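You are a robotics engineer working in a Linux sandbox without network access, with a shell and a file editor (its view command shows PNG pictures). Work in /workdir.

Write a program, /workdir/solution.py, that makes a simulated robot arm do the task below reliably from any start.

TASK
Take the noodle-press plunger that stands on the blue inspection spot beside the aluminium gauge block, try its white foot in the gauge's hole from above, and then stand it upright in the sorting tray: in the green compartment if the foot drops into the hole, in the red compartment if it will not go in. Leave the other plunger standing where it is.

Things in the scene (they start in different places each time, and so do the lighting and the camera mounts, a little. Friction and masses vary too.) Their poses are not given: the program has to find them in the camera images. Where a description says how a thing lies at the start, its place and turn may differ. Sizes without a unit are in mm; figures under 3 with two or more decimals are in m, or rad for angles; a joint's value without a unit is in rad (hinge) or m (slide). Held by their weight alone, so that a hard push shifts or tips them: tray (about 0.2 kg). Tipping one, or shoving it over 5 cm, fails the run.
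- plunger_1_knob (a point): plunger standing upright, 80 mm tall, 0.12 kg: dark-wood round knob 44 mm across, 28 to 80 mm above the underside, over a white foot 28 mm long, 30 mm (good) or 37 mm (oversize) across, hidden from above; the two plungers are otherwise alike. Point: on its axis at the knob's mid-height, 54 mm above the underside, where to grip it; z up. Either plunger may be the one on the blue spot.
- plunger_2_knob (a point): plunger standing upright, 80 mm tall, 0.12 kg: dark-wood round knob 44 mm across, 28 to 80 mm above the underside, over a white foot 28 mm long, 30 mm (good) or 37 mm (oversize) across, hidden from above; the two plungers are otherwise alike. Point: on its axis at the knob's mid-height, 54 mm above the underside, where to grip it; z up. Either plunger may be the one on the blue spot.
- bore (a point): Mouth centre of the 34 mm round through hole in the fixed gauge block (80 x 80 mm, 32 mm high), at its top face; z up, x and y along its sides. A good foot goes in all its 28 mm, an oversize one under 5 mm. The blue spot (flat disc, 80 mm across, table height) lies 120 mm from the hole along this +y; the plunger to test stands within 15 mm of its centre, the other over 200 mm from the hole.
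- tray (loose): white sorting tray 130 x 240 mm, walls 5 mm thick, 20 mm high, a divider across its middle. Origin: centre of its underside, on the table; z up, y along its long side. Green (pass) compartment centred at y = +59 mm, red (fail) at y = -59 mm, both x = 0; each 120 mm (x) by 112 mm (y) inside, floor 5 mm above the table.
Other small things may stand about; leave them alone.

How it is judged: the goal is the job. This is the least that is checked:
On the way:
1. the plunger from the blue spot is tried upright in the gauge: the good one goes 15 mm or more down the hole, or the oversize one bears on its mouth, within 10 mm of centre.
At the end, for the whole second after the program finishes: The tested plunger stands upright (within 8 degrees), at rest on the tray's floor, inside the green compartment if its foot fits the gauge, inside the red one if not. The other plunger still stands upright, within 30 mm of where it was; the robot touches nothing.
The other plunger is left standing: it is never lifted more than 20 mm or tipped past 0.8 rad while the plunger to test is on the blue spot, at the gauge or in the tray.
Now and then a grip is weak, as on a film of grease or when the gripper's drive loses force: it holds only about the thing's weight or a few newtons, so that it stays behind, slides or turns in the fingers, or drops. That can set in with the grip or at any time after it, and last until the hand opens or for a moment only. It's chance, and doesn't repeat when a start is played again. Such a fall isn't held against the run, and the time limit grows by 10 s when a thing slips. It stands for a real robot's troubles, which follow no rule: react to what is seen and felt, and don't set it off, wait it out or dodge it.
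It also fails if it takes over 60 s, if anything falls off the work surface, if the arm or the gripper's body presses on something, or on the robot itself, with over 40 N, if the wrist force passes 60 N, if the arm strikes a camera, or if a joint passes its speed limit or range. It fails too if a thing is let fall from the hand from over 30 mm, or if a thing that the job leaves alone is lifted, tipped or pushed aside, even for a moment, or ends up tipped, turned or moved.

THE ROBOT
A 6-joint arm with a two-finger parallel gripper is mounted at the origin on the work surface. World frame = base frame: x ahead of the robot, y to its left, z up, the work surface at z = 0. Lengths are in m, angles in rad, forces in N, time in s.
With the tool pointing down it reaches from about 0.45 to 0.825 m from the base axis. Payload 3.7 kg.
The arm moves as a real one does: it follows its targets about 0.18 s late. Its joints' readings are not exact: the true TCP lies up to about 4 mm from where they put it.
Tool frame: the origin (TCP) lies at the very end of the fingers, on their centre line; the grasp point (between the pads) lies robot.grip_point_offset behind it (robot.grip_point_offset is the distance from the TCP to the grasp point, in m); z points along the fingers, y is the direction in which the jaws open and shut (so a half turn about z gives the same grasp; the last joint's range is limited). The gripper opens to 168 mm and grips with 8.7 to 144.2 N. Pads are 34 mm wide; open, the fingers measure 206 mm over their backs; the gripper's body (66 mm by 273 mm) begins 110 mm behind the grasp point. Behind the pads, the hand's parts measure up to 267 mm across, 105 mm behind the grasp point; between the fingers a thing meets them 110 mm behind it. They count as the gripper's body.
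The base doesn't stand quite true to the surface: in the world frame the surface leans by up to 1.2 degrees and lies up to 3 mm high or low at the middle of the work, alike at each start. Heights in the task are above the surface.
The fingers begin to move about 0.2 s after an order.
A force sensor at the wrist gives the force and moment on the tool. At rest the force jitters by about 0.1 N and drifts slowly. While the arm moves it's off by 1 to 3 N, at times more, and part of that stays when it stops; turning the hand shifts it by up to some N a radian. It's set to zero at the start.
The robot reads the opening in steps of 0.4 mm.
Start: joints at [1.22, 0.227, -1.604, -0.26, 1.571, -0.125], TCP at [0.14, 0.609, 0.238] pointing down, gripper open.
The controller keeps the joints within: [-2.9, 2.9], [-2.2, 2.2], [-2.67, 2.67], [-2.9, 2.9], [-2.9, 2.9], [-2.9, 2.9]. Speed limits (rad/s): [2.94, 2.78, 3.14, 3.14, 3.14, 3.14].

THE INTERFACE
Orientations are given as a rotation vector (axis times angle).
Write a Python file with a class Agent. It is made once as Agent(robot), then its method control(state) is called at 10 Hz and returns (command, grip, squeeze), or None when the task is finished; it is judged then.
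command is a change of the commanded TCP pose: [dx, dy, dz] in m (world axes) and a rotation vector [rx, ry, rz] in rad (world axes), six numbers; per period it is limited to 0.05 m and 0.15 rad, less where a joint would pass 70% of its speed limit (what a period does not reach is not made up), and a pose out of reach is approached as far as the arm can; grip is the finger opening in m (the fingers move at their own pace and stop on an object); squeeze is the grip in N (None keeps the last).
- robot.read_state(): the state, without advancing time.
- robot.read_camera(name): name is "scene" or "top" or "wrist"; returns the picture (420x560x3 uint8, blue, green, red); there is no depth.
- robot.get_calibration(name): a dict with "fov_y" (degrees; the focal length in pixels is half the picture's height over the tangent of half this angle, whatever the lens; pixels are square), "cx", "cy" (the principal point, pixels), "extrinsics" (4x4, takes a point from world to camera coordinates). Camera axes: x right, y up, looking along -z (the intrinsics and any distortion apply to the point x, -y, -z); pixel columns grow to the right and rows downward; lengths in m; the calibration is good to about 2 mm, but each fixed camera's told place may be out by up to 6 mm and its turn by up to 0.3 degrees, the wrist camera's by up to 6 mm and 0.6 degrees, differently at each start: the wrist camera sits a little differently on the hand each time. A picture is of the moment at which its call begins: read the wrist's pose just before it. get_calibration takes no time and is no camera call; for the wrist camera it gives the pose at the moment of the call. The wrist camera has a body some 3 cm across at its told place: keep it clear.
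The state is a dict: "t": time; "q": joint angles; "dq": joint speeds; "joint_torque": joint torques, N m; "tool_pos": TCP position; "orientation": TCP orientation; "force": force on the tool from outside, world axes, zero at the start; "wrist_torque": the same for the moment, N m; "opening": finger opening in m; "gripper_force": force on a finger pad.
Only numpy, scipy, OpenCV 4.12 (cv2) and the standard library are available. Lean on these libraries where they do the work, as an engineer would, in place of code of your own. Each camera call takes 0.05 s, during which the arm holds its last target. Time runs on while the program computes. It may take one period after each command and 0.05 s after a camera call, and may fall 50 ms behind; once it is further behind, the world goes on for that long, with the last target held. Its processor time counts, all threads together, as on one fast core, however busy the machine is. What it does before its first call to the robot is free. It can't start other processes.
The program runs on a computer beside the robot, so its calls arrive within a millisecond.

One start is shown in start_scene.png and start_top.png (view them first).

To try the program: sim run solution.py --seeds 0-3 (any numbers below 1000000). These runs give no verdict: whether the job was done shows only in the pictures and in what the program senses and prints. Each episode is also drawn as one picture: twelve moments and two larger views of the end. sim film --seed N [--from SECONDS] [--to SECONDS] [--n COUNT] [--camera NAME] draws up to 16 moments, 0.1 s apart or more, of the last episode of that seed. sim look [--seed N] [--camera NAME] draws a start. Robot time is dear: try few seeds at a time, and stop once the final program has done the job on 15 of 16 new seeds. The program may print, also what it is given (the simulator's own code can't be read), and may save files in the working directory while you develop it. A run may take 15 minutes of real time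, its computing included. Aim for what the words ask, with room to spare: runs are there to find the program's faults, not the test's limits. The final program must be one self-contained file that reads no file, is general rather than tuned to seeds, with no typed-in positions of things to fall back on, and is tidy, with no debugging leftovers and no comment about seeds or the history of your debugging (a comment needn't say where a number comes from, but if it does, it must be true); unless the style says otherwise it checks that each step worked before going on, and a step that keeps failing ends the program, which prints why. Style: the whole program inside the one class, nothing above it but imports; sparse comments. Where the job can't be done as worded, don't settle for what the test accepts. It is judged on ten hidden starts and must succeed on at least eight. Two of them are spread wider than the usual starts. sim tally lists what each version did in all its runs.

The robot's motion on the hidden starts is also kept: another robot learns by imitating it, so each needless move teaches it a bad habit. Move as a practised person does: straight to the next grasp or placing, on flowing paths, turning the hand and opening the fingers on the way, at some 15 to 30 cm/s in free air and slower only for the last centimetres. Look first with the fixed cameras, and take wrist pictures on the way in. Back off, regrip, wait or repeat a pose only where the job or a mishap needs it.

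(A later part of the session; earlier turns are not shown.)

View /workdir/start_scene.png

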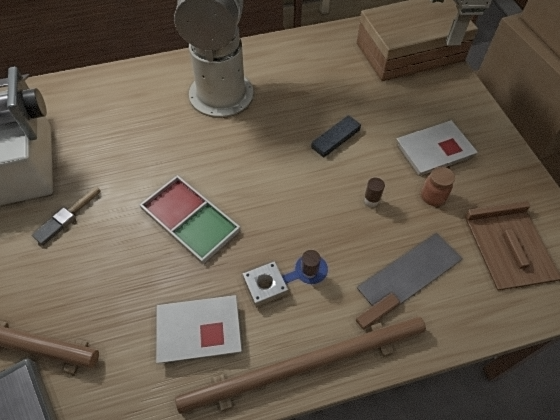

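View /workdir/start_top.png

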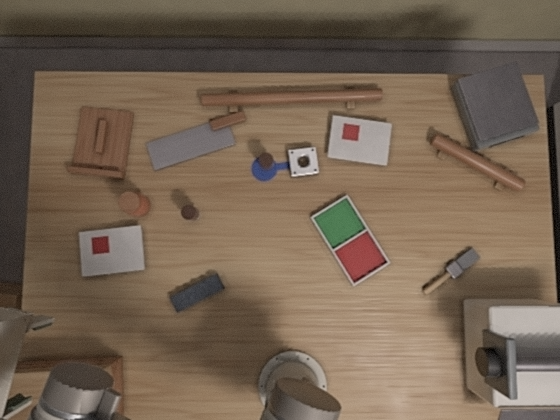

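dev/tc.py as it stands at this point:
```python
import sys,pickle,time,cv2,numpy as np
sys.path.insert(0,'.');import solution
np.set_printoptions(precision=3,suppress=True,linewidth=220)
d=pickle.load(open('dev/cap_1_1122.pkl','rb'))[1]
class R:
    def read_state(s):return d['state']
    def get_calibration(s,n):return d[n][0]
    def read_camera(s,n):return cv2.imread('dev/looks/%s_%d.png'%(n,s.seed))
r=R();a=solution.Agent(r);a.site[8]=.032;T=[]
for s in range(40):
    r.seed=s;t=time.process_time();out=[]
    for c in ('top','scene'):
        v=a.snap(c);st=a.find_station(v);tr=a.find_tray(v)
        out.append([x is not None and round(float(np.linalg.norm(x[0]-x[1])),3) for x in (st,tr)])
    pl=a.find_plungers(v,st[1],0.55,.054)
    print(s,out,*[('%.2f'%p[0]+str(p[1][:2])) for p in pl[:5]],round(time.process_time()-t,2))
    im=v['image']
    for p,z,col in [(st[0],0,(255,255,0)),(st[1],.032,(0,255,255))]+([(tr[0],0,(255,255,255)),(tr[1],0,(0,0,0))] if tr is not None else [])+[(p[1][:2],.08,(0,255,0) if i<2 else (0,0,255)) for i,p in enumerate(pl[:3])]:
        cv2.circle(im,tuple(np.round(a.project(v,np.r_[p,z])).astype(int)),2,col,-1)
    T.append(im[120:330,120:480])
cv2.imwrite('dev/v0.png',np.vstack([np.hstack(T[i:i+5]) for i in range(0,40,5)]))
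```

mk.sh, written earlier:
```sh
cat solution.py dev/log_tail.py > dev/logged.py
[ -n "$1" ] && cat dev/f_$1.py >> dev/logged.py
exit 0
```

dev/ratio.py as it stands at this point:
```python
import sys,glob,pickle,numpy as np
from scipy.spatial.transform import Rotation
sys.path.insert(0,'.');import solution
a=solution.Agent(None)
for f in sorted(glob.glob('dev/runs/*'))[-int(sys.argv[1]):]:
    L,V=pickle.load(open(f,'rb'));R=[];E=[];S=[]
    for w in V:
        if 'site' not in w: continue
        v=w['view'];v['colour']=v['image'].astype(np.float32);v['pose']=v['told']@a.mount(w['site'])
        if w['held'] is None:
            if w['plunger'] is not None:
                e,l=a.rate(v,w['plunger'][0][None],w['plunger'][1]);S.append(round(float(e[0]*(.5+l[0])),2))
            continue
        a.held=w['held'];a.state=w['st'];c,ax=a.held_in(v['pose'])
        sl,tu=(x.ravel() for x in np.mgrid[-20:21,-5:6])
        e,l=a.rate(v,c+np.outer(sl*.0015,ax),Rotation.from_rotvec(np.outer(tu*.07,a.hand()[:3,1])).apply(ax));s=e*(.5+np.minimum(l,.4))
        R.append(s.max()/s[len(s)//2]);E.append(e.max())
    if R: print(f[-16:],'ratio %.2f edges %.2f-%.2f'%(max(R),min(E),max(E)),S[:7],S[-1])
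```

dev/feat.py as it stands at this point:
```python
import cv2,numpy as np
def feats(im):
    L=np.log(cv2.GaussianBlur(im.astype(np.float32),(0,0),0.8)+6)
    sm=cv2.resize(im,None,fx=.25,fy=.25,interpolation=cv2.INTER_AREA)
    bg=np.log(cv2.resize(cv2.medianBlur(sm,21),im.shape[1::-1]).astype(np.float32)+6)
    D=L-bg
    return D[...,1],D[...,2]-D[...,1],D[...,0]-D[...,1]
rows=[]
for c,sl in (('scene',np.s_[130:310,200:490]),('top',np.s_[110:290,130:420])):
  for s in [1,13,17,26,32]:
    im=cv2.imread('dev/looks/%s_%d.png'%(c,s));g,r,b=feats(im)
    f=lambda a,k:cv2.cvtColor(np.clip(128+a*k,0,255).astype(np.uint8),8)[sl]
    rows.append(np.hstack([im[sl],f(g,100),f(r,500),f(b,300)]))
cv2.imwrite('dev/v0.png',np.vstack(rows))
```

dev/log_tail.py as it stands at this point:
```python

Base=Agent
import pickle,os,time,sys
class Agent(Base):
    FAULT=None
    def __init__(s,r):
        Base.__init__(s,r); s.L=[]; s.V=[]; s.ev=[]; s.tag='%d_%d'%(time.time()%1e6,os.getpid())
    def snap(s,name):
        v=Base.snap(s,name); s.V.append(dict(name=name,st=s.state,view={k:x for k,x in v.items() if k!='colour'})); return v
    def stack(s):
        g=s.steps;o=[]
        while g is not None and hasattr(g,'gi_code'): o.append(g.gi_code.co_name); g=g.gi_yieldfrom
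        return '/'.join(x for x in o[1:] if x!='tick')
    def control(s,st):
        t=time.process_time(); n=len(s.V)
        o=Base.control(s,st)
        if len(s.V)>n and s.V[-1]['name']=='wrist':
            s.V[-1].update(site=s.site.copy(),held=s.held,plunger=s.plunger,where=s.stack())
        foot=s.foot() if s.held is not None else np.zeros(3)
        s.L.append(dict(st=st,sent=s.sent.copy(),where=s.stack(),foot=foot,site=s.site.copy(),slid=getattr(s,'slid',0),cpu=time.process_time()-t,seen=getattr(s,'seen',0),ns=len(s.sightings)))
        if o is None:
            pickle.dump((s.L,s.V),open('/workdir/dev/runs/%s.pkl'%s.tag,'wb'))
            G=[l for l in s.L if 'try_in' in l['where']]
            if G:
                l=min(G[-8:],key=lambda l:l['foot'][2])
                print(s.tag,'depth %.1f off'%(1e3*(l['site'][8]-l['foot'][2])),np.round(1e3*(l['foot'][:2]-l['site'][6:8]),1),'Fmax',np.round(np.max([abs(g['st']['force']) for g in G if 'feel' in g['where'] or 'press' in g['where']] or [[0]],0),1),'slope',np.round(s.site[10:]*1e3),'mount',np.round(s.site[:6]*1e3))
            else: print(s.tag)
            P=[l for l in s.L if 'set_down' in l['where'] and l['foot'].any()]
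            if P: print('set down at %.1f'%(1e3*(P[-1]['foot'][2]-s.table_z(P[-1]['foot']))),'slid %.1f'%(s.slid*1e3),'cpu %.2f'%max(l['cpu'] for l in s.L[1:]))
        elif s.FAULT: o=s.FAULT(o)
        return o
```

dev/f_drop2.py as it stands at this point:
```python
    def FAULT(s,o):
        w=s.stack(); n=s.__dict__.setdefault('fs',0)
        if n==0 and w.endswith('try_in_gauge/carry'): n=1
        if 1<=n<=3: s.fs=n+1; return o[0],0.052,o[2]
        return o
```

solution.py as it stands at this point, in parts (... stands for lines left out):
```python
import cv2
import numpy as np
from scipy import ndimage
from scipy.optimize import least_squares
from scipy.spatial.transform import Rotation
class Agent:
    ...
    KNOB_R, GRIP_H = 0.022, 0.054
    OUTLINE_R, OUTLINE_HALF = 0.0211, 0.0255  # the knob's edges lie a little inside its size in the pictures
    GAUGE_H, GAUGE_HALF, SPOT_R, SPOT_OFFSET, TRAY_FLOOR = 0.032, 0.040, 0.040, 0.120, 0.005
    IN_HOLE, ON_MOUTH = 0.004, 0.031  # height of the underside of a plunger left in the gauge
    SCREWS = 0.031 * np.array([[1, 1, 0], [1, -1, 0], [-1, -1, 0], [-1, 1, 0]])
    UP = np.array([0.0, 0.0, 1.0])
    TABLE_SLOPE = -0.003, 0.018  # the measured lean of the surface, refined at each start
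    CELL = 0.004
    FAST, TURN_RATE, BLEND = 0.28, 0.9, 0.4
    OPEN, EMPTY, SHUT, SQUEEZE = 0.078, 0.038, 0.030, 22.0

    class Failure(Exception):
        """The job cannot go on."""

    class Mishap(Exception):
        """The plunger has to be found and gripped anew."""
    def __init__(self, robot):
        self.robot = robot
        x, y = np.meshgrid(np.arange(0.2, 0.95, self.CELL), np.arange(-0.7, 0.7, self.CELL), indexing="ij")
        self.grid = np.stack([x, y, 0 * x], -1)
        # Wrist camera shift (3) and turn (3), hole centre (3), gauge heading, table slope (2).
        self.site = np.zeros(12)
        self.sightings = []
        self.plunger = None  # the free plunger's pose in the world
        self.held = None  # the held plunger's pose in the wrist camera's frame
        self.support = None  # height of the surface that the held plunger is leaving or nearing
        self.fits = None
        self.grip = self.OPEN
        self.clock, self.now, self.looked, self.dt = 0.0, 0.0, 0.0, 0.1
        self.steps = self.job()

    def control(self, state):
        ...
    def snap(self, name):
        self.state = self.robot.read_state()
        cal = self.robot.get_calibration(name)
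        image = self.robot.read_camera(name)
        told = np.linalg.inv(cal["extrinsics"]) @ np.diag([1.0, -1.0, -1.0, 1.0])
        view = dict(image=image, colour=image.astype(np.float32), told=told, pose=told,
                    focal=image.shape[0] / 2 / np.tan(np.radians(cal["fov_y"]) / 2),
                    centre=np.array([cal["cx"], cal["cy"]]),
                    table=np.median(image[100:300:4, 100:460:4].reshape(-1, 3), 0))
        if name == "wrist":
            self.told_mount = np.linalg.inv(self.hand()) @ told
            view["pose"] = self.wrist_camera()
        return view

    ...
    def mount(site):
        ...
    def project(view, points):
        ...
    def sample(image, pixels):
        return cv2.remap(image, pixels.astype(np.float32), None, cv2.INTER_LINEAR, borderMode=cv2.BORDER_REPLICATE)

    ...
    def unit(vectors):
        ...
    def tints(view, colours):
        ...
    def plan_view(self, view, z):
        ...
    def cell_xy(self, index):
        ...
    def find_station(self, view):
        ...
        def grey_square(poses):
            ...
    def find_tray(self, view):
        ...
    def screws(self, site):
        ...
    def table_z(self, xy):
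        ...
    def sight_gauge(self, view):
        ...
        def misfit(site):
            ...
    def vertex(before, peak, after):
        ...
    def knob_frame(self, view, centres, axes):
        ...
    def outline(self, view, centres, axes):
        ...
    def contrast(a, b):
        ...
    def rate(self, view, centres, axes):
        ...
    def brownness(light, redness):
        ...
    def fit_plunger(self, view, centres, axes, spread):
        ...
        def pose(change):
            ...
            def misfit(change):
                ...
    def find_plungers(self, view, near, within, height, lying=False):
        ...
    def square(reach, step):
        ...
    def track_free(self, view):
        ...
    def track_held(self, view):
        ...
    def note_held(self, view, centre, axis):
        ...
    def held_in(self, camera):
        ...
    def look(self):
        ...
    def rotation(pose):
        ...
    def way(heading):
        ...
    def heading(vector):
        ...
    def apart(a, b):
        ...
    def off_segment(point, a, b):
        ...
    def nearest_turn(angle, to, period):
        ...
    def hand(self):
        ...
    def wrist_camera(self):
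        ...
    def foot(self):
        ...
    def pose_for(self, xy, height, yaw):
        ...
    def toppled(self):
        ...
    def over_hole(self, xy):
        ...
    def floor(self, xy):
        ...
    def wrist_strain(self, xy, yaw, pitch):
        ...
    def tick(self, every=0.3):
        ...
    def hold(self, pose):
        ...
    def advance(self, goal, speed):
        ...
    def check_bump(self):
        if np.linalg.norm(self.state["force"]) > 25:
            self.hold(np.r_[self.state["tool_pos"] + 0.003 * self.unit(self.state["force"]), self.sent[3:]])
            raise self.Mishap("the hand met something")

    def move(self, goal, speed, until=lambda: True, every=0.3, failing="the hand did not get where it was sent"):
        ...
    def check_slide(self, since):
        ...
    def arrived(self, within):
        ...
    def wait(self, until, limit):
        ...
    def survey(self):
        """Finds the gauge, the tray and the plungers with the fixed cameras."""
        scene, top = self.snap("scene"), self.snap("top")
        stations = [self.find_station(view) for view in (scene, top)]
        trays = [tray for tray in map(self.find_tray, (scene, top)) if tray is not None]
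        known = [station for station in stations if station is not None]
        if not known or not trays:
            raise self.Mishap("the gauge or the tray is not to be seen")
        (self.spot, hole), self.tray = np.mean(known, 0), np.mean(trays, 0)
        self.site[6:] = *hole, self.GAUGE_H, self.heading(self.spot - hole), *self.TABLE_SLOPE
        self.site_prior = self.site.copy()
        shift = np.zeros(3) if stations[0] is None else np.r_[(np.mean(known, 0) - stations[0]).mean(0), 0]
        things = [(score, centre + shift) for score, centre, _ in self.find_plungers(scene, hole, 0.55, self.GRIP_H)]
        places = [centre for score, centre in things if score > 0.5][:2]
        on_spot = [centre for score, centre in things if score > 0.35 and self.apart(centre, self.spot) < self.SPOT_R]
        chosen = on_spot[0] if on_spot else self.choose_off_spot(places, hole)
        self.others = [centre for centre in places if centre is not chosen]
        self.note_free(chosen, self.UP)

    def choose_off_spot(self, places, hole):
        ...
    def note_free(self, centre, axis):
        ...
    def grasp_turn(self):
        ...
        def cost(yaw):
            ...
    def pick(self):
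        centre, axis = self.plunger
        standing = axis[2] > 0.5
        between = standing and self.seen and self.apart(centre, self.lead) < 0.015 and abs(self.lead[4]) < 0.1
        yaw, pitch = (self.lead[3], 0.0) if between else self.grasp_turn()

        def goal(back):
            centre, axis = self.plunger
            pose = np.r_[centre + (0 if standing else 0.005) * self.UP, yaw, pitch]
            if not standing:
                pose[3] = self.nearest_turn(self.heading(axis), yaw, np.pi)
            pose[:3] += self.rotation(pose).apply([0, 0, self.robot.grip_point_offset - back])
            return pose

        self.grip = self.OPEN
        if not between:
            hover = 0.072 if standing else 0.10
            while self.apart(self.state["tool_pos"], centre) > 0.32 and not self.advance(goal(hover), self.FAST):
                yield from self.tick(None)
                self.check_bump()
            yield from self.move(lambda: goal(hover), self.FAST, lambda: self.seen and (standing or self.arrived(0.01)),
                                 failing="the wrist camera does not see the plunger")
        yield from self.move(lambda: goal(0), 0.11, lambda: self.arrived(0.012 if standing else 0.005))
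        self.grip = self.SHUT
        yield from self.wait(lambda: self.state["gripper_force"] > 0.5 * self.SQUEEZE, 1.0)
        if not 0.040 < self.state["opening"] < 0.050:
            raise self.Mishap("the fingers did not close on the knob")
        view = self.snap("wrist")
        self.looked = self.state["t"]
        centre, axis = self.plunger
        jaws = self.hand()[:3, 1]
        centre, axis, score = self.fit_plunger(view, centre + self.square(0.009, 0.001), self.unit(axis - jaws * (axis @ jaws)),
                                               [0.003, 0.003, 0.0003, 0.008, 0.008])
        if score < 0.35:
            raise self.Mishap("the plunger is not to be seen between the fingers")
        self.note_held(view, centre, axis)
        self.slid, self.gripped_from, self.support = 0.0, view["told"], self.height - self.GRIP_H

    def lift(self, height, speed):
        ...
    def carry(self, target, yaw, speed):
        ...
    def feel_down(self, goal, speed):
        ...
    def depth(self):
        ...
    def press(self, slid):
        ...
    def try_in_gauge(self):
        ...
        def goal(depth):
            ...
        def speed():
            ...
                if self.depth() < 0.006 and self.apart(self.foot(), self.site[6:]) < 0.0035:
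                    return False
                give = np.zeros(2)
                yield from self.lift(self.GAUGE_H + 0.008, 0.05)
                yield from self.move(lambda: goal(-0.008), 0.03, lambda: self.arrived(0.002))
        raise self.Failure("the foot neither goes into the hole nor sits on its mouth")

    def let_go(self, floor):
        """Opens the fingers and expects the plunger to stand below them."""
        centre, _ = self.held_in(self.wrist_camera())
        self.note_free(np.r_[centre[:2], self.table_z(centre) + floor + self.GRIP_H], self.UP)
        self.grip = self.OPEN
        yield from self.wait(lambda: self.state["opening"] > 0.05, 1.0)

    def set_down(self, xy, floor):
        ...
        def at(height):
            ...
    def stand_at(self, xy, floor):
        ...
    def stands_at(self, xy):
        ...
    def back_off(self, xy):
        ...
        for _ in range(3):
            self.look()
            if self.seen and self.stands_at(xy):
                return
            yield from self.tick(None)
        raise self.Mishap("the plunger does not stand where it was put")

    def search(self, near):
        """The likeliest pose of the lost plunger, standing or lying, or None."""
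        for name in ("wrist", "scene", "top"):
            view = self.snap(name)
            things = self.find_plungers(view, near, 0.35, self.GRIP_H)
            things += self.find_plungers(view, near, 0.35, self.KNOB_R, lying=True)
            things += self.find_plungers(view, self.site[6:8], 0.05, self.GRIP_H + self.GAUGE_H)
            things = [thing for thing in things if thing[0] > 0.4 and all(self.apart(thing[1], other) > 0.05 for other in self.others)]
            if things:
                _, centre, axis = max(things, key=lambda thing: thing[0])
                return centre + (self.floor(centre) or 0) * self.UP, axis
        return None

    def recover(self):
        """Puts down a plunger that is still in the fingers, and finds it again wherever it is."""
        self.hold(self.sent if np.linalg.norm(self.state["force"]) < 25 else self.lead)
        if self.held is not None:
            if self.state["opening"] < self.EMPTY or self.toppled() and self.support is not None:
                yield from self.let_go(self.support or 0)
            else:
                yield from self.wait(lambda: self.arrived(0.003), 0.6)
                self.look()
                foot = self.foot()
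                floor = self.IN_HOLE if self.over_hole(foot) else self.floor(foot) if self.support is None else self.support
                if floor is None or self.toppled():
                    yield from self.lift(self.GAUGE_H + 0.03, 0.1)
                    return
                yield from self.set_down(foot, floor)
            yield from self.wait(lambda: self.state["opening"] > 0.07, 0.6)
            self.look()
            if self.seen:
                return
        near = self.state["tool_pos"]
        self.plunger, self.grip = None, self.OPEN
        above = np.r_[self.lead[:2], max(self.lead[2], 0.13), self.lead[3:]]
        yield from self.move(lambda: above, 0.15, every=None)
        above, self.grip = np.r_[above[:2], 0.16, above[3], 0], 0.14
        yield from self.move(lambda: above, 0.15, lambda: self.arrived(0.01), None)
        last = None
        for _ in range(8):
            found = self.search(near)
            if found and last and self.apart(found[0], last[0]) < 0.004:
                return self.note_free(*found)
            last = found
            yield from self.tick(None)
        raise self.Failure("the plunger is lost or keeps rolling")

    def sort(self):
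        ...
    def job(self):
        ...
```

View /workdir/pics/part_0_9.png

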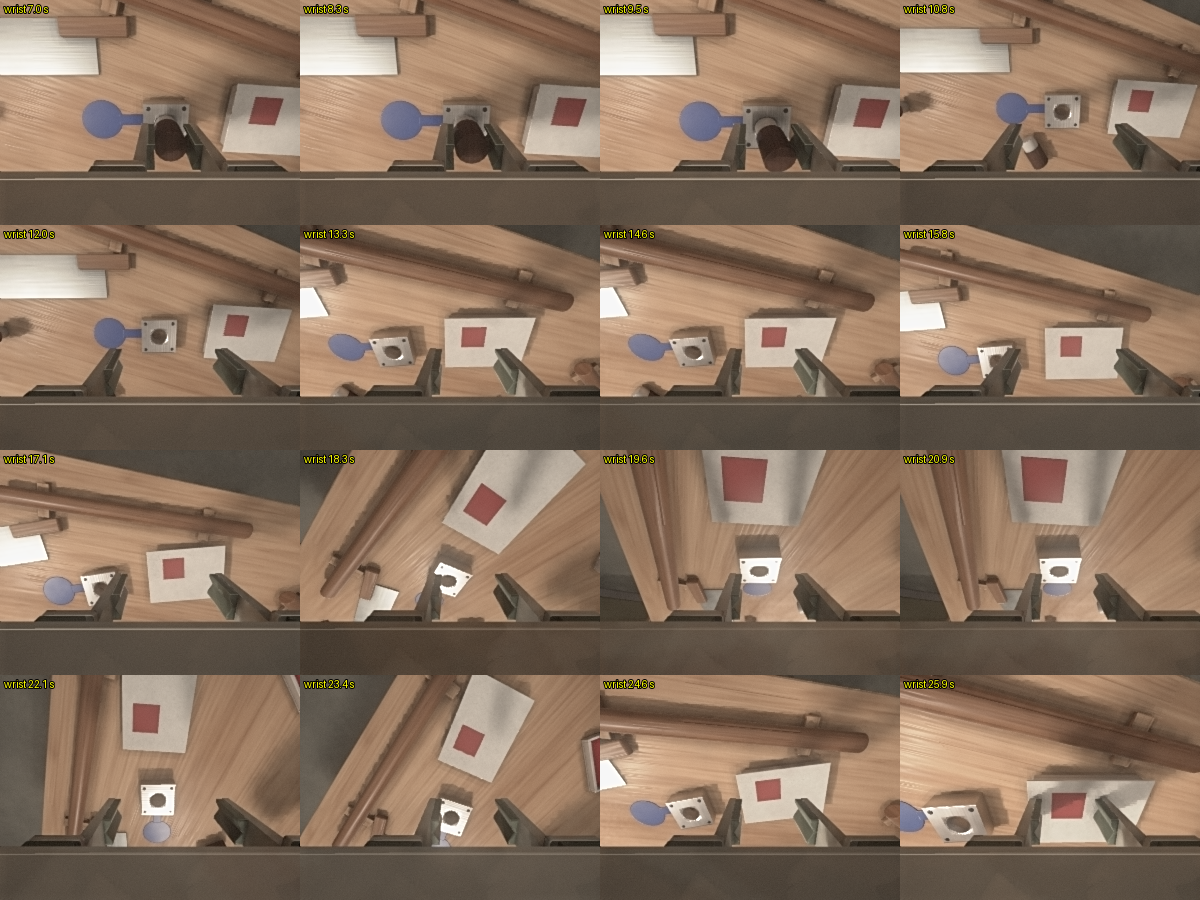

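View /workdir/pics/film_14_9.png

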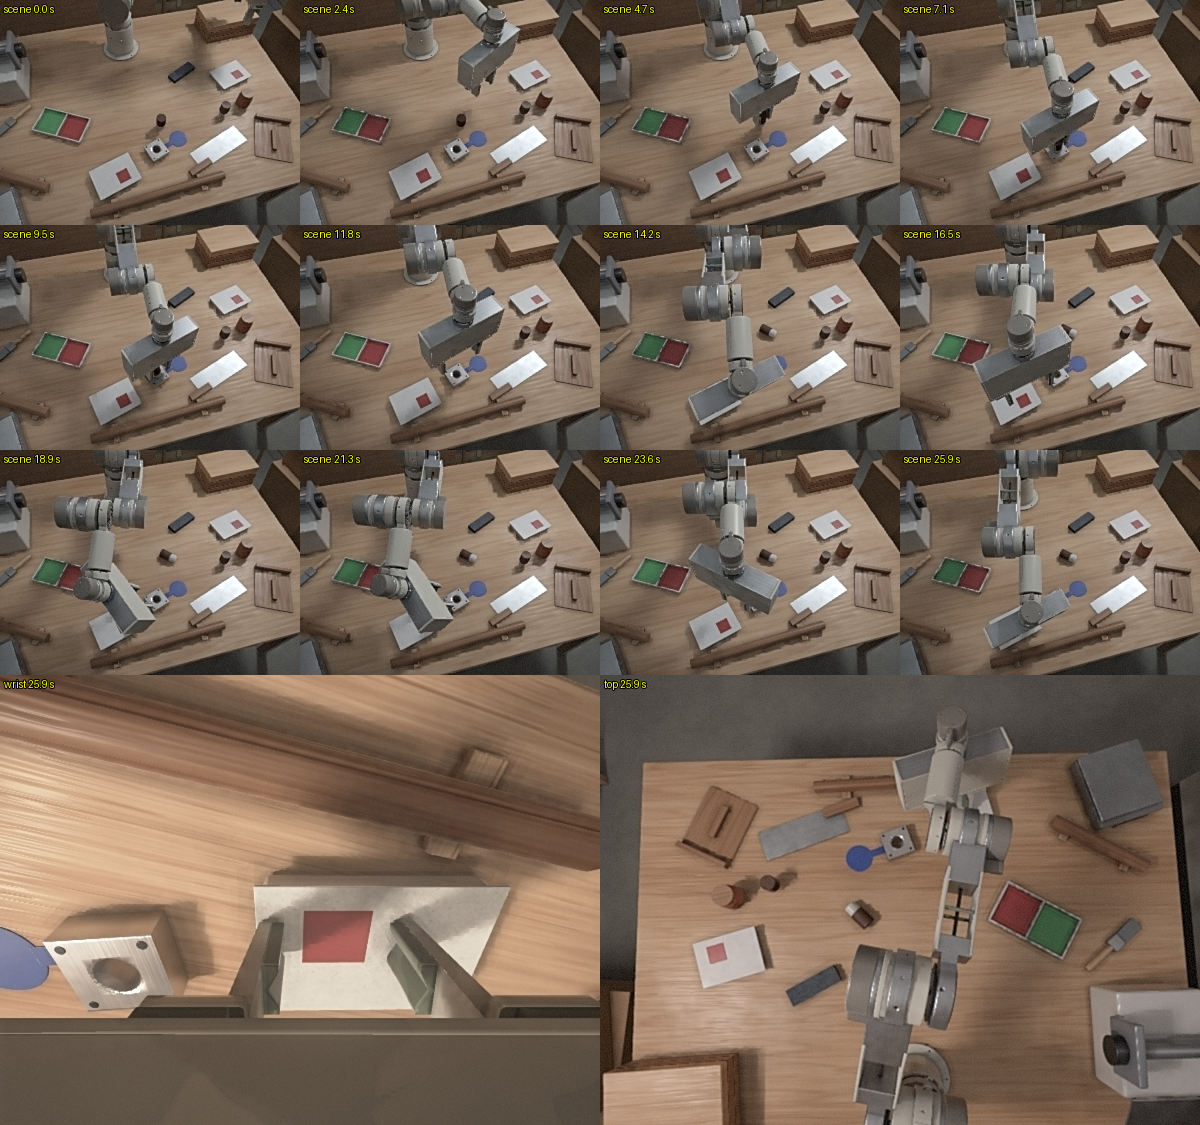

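```bash
cd /workdir; cat > dev/fp.py <<'E'
import sys,glob,pickle,numpy as np,cv2
sys.path.insert(0,'.');import solution
np.set_printoptions(precision=2,suppress=True,linewidth=200)
a=solution.Agent(None);T=[]
def col(v,c,ax):
    f,ac,_=a.knob_frame(v,c[None],ax[None]);P=np.array([c+.022*(np.cos(t)*f[0]+np.sin(t)*ac[0])+z*ax for t in(-.7,0,.7) for z in(-.016,0,.016)])
    return np.median(np.array(a.tints(v,a.sample(v['colour'],a.project(v,P[None]))))[:,0],1)
res=[];true=[]
for f in sorted(glob.glob('dev/runs/*')):
    L,V=pickle.load(open(f,'rb'));a.site=L[-1]['site']
    if len(L)<5: continue
    st=[]
    for k,w in enumerate(V):
        v=w['view'];v['colour']=v['image'].astype(np.float32)
        if k==0: st=[t[1] for t in a.find_plungers(v,a.site[6:8],.55,.054)[:2]];true+=[col(v,c,a.UP) for c in st]
        if w.get('held') is None and w.get('plunger') is not None and k>3: true.append(col(v,*w['plunger']))
        if k<2 or k in(2,4) or k==len(V)-1 or w.get('where','x').endswith('recover') or (w['name']=='wrist' and 'site' not in w):
            for sc,c,ax in a.find_plungers(v,np.array([.6,0]),.45,.022,True)[:3]:
                if min(a.apart(c,p) for p in st+[w['st']['tool_pos']])>.06: res.append((sc,w['name'],col(v,c,ax),v,c))
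print('true',np.percentile(true,[0,5,50,95,100],axis=0))
res.sort(key=lambda r:-r[0])
for sc,n,cl,v,c in res[:24]:
    print('%.2f'%sc,n,cl);x,y=a.project(v,c);T.append(cv2.putText(cv2.resize(cv2.getRectSubPix(v['image'],(80,80),(float(x),float(y))),None,fx=2,fy=2),'%.2f'%sc,(3,15),0,.5,(0,255,255),1))
cv2.imwrite('dev/v0.png',np.vstack([np.hstack(T[i:i+8]) for i in (0,8,16)]))
E
python3 dev/fp.py
```

View /workdir/dev/v0.png

```text
true [[-1.81 -0.32 -0.26]
 [-1.39 -0.1  -0.1 ]
 [-0.84  0.03  0.06]
 [-0.48  0.3   0.29]
 [-0.12  0.39  0.31]]
0.49 top [-0.82  0.09 -0.07]
0.44 top [-0.52  0.03 -0.03]
0.39 wrist [-0.93  0.09  0.02]
0.38 wrist [-0.42  0.01  0.06]
0.37 wrist [-0.94  0.09  0.02]
0.37 wrist [-0.68  0.07  0.08]
0.36 top [-0.49  0.12 -0.05]
0.34 top [-0.46  0.12 -0.02]
0.34 scene [-0.62  0.05 -0.03]
0.33 top [ 0.34 -0.14  0.21]
0.33 wrist [-0.58 -0.04  0.03]
0.33 top [ 0.34 -0.14  0.21]
0.33 scene [-0.79  0.07 -0.03]
0.33 scene [-0.47  0.09  0.  ]
0.32 top [-0.53  0.38  0.18]
0.32 wrist [-0.3   0.36  0.17]
0.31 scene [-0.5   0.   -0.03]
0.30 scene [-0.73  0.08 -0.06]
0.30 scene [-0.55  0.14 -0.04]
0.29 scene [-0.72  0.12 -0.1 ]
0.29 scene [-0.72  0.12 -0.1 ]
0.29 wrist [-0.47  0.05  0.04]
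0.28 scene [-0.84  0.08 -0.07]
0.28 scene [-0.84  0.08 -0.07]
```

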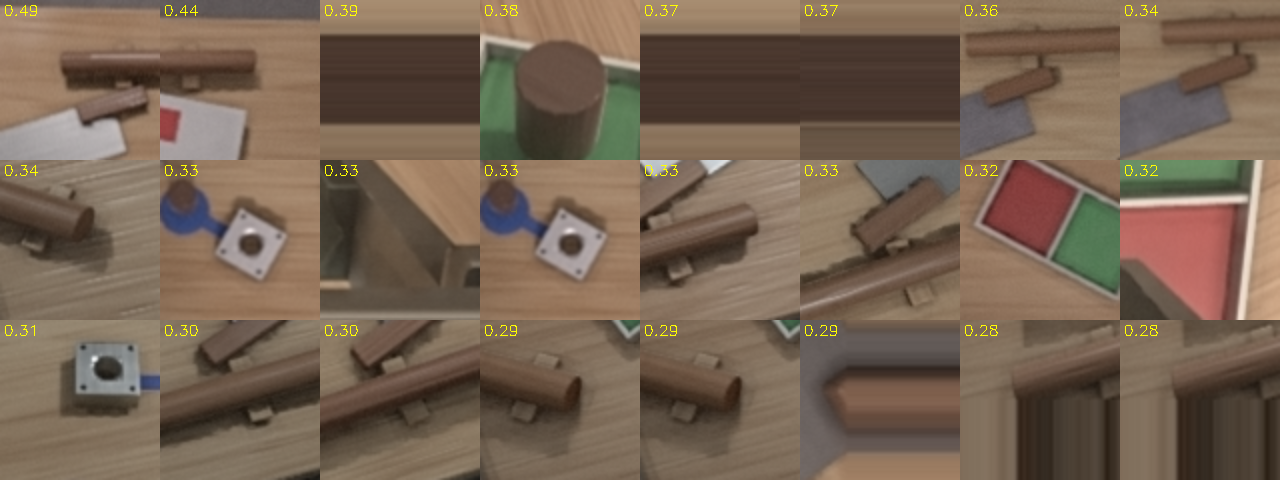

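```bash
cd /workdir; python3 - <<'E'
exec(open('dev/ed.py').read())
rep("cv2.INTER_LINEAR, borderMode=cv2.BORDER_REPLICATE)","cv2.INTER_LINEAR)")
rep("image[100:300:4, 100:460:4]","image[60:300:4, 40:520:4]")
rep('''        self.note_free(chosen, self.UP)
''','''        self.first_view, self.first_place = top, chosen
        self.note_free(chosen, self.UP)
''')
a=s.index("    def search"); b=s.index("    def recover")
s=s[:a]+'''    def was_there(self, centre, axis):
        """Whether something else with this outline was at this place from the start."""
        if any(self.apart(centre, other) < 0.05 for other in self.others):
            return True
        edges, _ = self.rate(self.first_view, centre + self.square(0.012, 0.003), axis)
        return edges.max() > 0.4 and self.floor(centre) == 0 and self.apart(centre, self.first_place) > 0.06

    def spot_lost(self, near):
        """The likeliest pose of the lost plunger, standing or lying, or None."""
        for name in ("wrist", "scene", "top"):
            view = self.snap(name)
            things = self.find_plungers(view, near, 0.35, self.GRIP_H)
            things += self.find_plungers(view, near, 0.35, self.KNOB_R, lying=True)
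            things += self.find_plungers(view, self.site[6:8], 0.05, self.GRIP_H + self.GAUGE_H)
            for score, centre, axis in sorted(things, key=lambda thing: -thing[0]):
                if score > 0.42 and not self.was_there(centre, axis):
                    return centre + (self.floor(centre) or 0) * self.UP, axis
        return None

    def search(self):
        """Looks for the plunger from above, then from further off, until it is seen at rest."""
        near, outward = self.state["tool_pos"], self.heading(self.state["tool_pos"])
        self.plunger, self.grip = None, max(self.grip, self.OPEN)
        above = np.r_[self.lead[:2], max(self.lead[2], 0.13), self.lead[3:]]
        yield from self.move(lambda: above, 0.15, every=None)
        self.grip = 0.15
        for vantage in (np.r_[above[:2], 0.18, above[3], 0], np.r_[0.48 * self.way(outward)[:2], 0.28, outward, 0],
                        np.r_[0.55 * self.way(outward + 0.6)[:2], 0.28, outward + 0.6, 0]):
            yield from self.move(lambda: vantage, 0.2, lambda: self.arrived(0.01), None)
            last = self.spot_lost(near)
            for _ in range(10):
                if last is None:
                    break
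                yield from self.wait(lambda: False, 0.2)
                found = self.spot_lost(near)
                if found and self.apart(found[0], last[0]) < 0.004:
                    return self.note_free(*found)
                last = found
        raise self.Failure("the plunger is lost or keeps rolling")

'''+s[b:]
a=s.index("        near = self.state[\"tool_pos\"]\n"); b=s.index("    def sort")
s=s[:a]+"        yield from self.search()\n\n"+s[b:]
rep('''    def let_go(self, floor):
        """Opens the fingers and expects the plunger to stand below them."""''','''    def let_go(self, floor):
        """Opens the fingers, on the gauge only so far that they keep the plunger from toppling."""''')
rep('''        self.grip = self.OPEN
        yield from self.wait(lambda: self.state["opening"] > 0.05, 1.0)
''','''        caged = self.over_hole(centre) and self.state["opening"] > self.EMPTY
        self.grip = self.LOOSE if caged else self.OPEN
        yield from self.wait(lambda: self.state["opening"] > self.LOOSE - 0.001, 1.0)
''')
rep("OPEN, EMPTY, SHUT, SQUEEZE = 0.078, 0.038, 0.030, 22.0","OPEN, LOOSE, EMPTY, SHUT, SQUEEZE = 0.078, 0.051, 0.038, 0.030, 22.0")
rep('''self.state["opening"] > 0.07, 0.6)''','''self.state["opening"] > self.grip - 0.008, 0.6)''')
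rep('''                floor = self.IN_HOLE if self.over_hole(foot) else self.floor(foot) if self.support is None else self.support
''','''                floor = self.floor(foot) if self.support is None else self.support
                if self.over_hole(foot):
                    floor = self.IN_HOLE if self.fits else self.ON_MOUTH
''')
rep('''        self.grip = self.OPEN
        if not between:
''','''        if not between:
            self.grip = self.OPEN
''')
rep('''        yield from self.move(lambda: goal(0), 0.11, lambda: self.arrived(0.012 if standing else 0.005))
''','''        if standing:
            yield from self.move(lambda: goal(0), 0.11, lambda: self.arrived(0.012 if self.grip > self.LOOSE else 0.004))
        else:  # it may lie against something that the fingers would land on
            yield from self.move(lambda: goal(0.032), 0.11)
            yield from self.move(lambda: goal(0), 0.018, lambda: self.arrived(0.004))
''')
rep('''np.linalg.norm(self.state["force"]) > 25:''','''np.linalg.norm(self.state["force"]) > self.BUMP:''')
rep('''np.linalg.norm(self.state["force"]) < 25 else''','''np.linalg.norm(self.state["force"]) < self.BUMP else''')
rep("    FAST, TURN_RATE, BLEND = 0.28, 0.9, 0.4\n","    FAST, TURN_RATE, BLEND, BUMP = 0.28, 0.9, 0.4, 18.0\n")
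save()
t=open('dev/log_tail.py').read()
t=t.replace("        if o is None:\n            pickle","        if o is not None and np.linalg.norm(st['force'])>40 or st['t']>58: pickle.dump((s.L,s.V),open('/workdir/dev/runs/%s.pkl'%s.tag,'wb'))\n        if o is None:\n            pickle")
open('dev/log_tail.py','w').write(t)
E
cat > dev/f_drop3.py <<'E'
    def FAULT(s,o):
        w=s.stack(); n=s.__dict__.setdefault('fs',0)
        if n==0 and w.endswith('try_in_gauge/carry') and s.apart(s.state['tool_pos'],s.first_place)>0.004: n=1
        if 1<=n<=3: s.fs=n+1; return o[0],0.05,o[2]
        return o
E
python3 dev/tc.py | sed 's/\[[^]]*\]//g' | awk '{printf "%s: %s %s %s | ",$1,$4,$5,$6}'; python3 dev/tc.py | grep -c False
sh dev/mk.sh slide; sim run dev/logged.py --seeds 9; sh dev/mk.sh drop3;  sim run dev/logged.py --seeds 24
```

```text
0: 0.85 0.81 0.36 | 1: 0.87 0.75 0.31 | 2: 0.73 0.68 0.35 | 3: 0.90 0.64 0.33 | 4: 0.74 0.70 0.31 | 5: 0.74 0.55 0.39 | 6: 0.88 0.62 0.28 | 7: 0.79 0.68 0.31 | 8: 0.79 0.68 0.30 | 9: 0.83 0.80 0.40 | 10: 0.76 0.69 0.36 | 11: 0.75 0.72 0.48 | 12: 0.77 0.75 0.32 | 13: 0.78 0.77 0.37 | 14: 0.74 0.67 0.39 | 15: 0.85 0.80 0.27 | 16: 0.91 0.90 0.40 | 17: 0.84 0.77 0.54 | 18: 0.84 0.70 0.26 | 19: 0.85 0.81 0.38 | 20: 0.77 0.67 0.46 | 21: 0.82 0.76 0.38 | 22: 0.71 0.59 0.30 | 23: 0.78 0.68 0.23 | 24: 0.80 0.80 0.37 | 25: 0.90 0.79 0.26 | 26: 0.74 0.66 0.39 | 27: 0.78 0.65 0.30 | 28: 0.67 0.65 0.26 | 29: 0.89 0.81 0.30 | 30: 0.85 0.82 0.30 | 31: 0.81 0.74 0.31 | 32: 0.73 0.65 0.39 | 33: 0.78 0.45 0.39 | 34: 0.76 0.68 0.24 | 35: 0.70 0.62 0.34 | 36: 0.86 0.84 0.31 | 37: 0.70 0.67 0.29 | 38: 0.78 0.70 0.30 | 39: 0.79 0.76 0.24 | 0
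seed 9: ran (16.67 s, 0.07 s of it while the program computed)
  peaks (forces smoothed over 0.04 s; joint_speed as a share of its limit): {'wrist_N': 18.65, 'joint_speed': 0.22}
  printed:
    No plunger stands on the blue spot: taking the one nearest the gauge, 105 mm from the spot's centre.
    Mishap: the plunger slid up in the fingers
    The foot is oversize: the plunger stands in the red compartment.
    216638_6286 depth -1.5 off [2.8 0.7] Fmax [ 7.5  2.  19.3] slope [-2. 24.] mount [ 2. -4. -2. -4. -5.  4.]
    set down at 11.4 slid 3.0 cpu 0.08
seed 9 drawn, picture: /workdir/pics/film_16_9.png
1 run
seed 24: ran (18.01 s, 0.06 s of it while the program computed)
  peaks (forces smoothed over 0.04 s; joint_speed as a share of its limit): {'wrist_N': 29.77, 'joint_speed': 0.25}
  printed:
    No plunger stands on the blue spot: taking the one nearest the gauge, 207 mm from the spot's centre.
    Mishap: the plunger is sliding out of the fingers
    Mishap: the plunger left the fingers
    The foot is oversize: the plunger stands in the red compartment.
    216682_9846 depth 0.3 off [2.2 0.1] Fmax [ 2.6  1.1 21. ] slope [-3. 18.] mount [ 1.  1. -1. -1.  2.  1.]
    set down at 5.9 slid 0.0 cpu 0.05
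seed 24 drawn, picture: /workdir/pics/film_17_24.png
1 run
```

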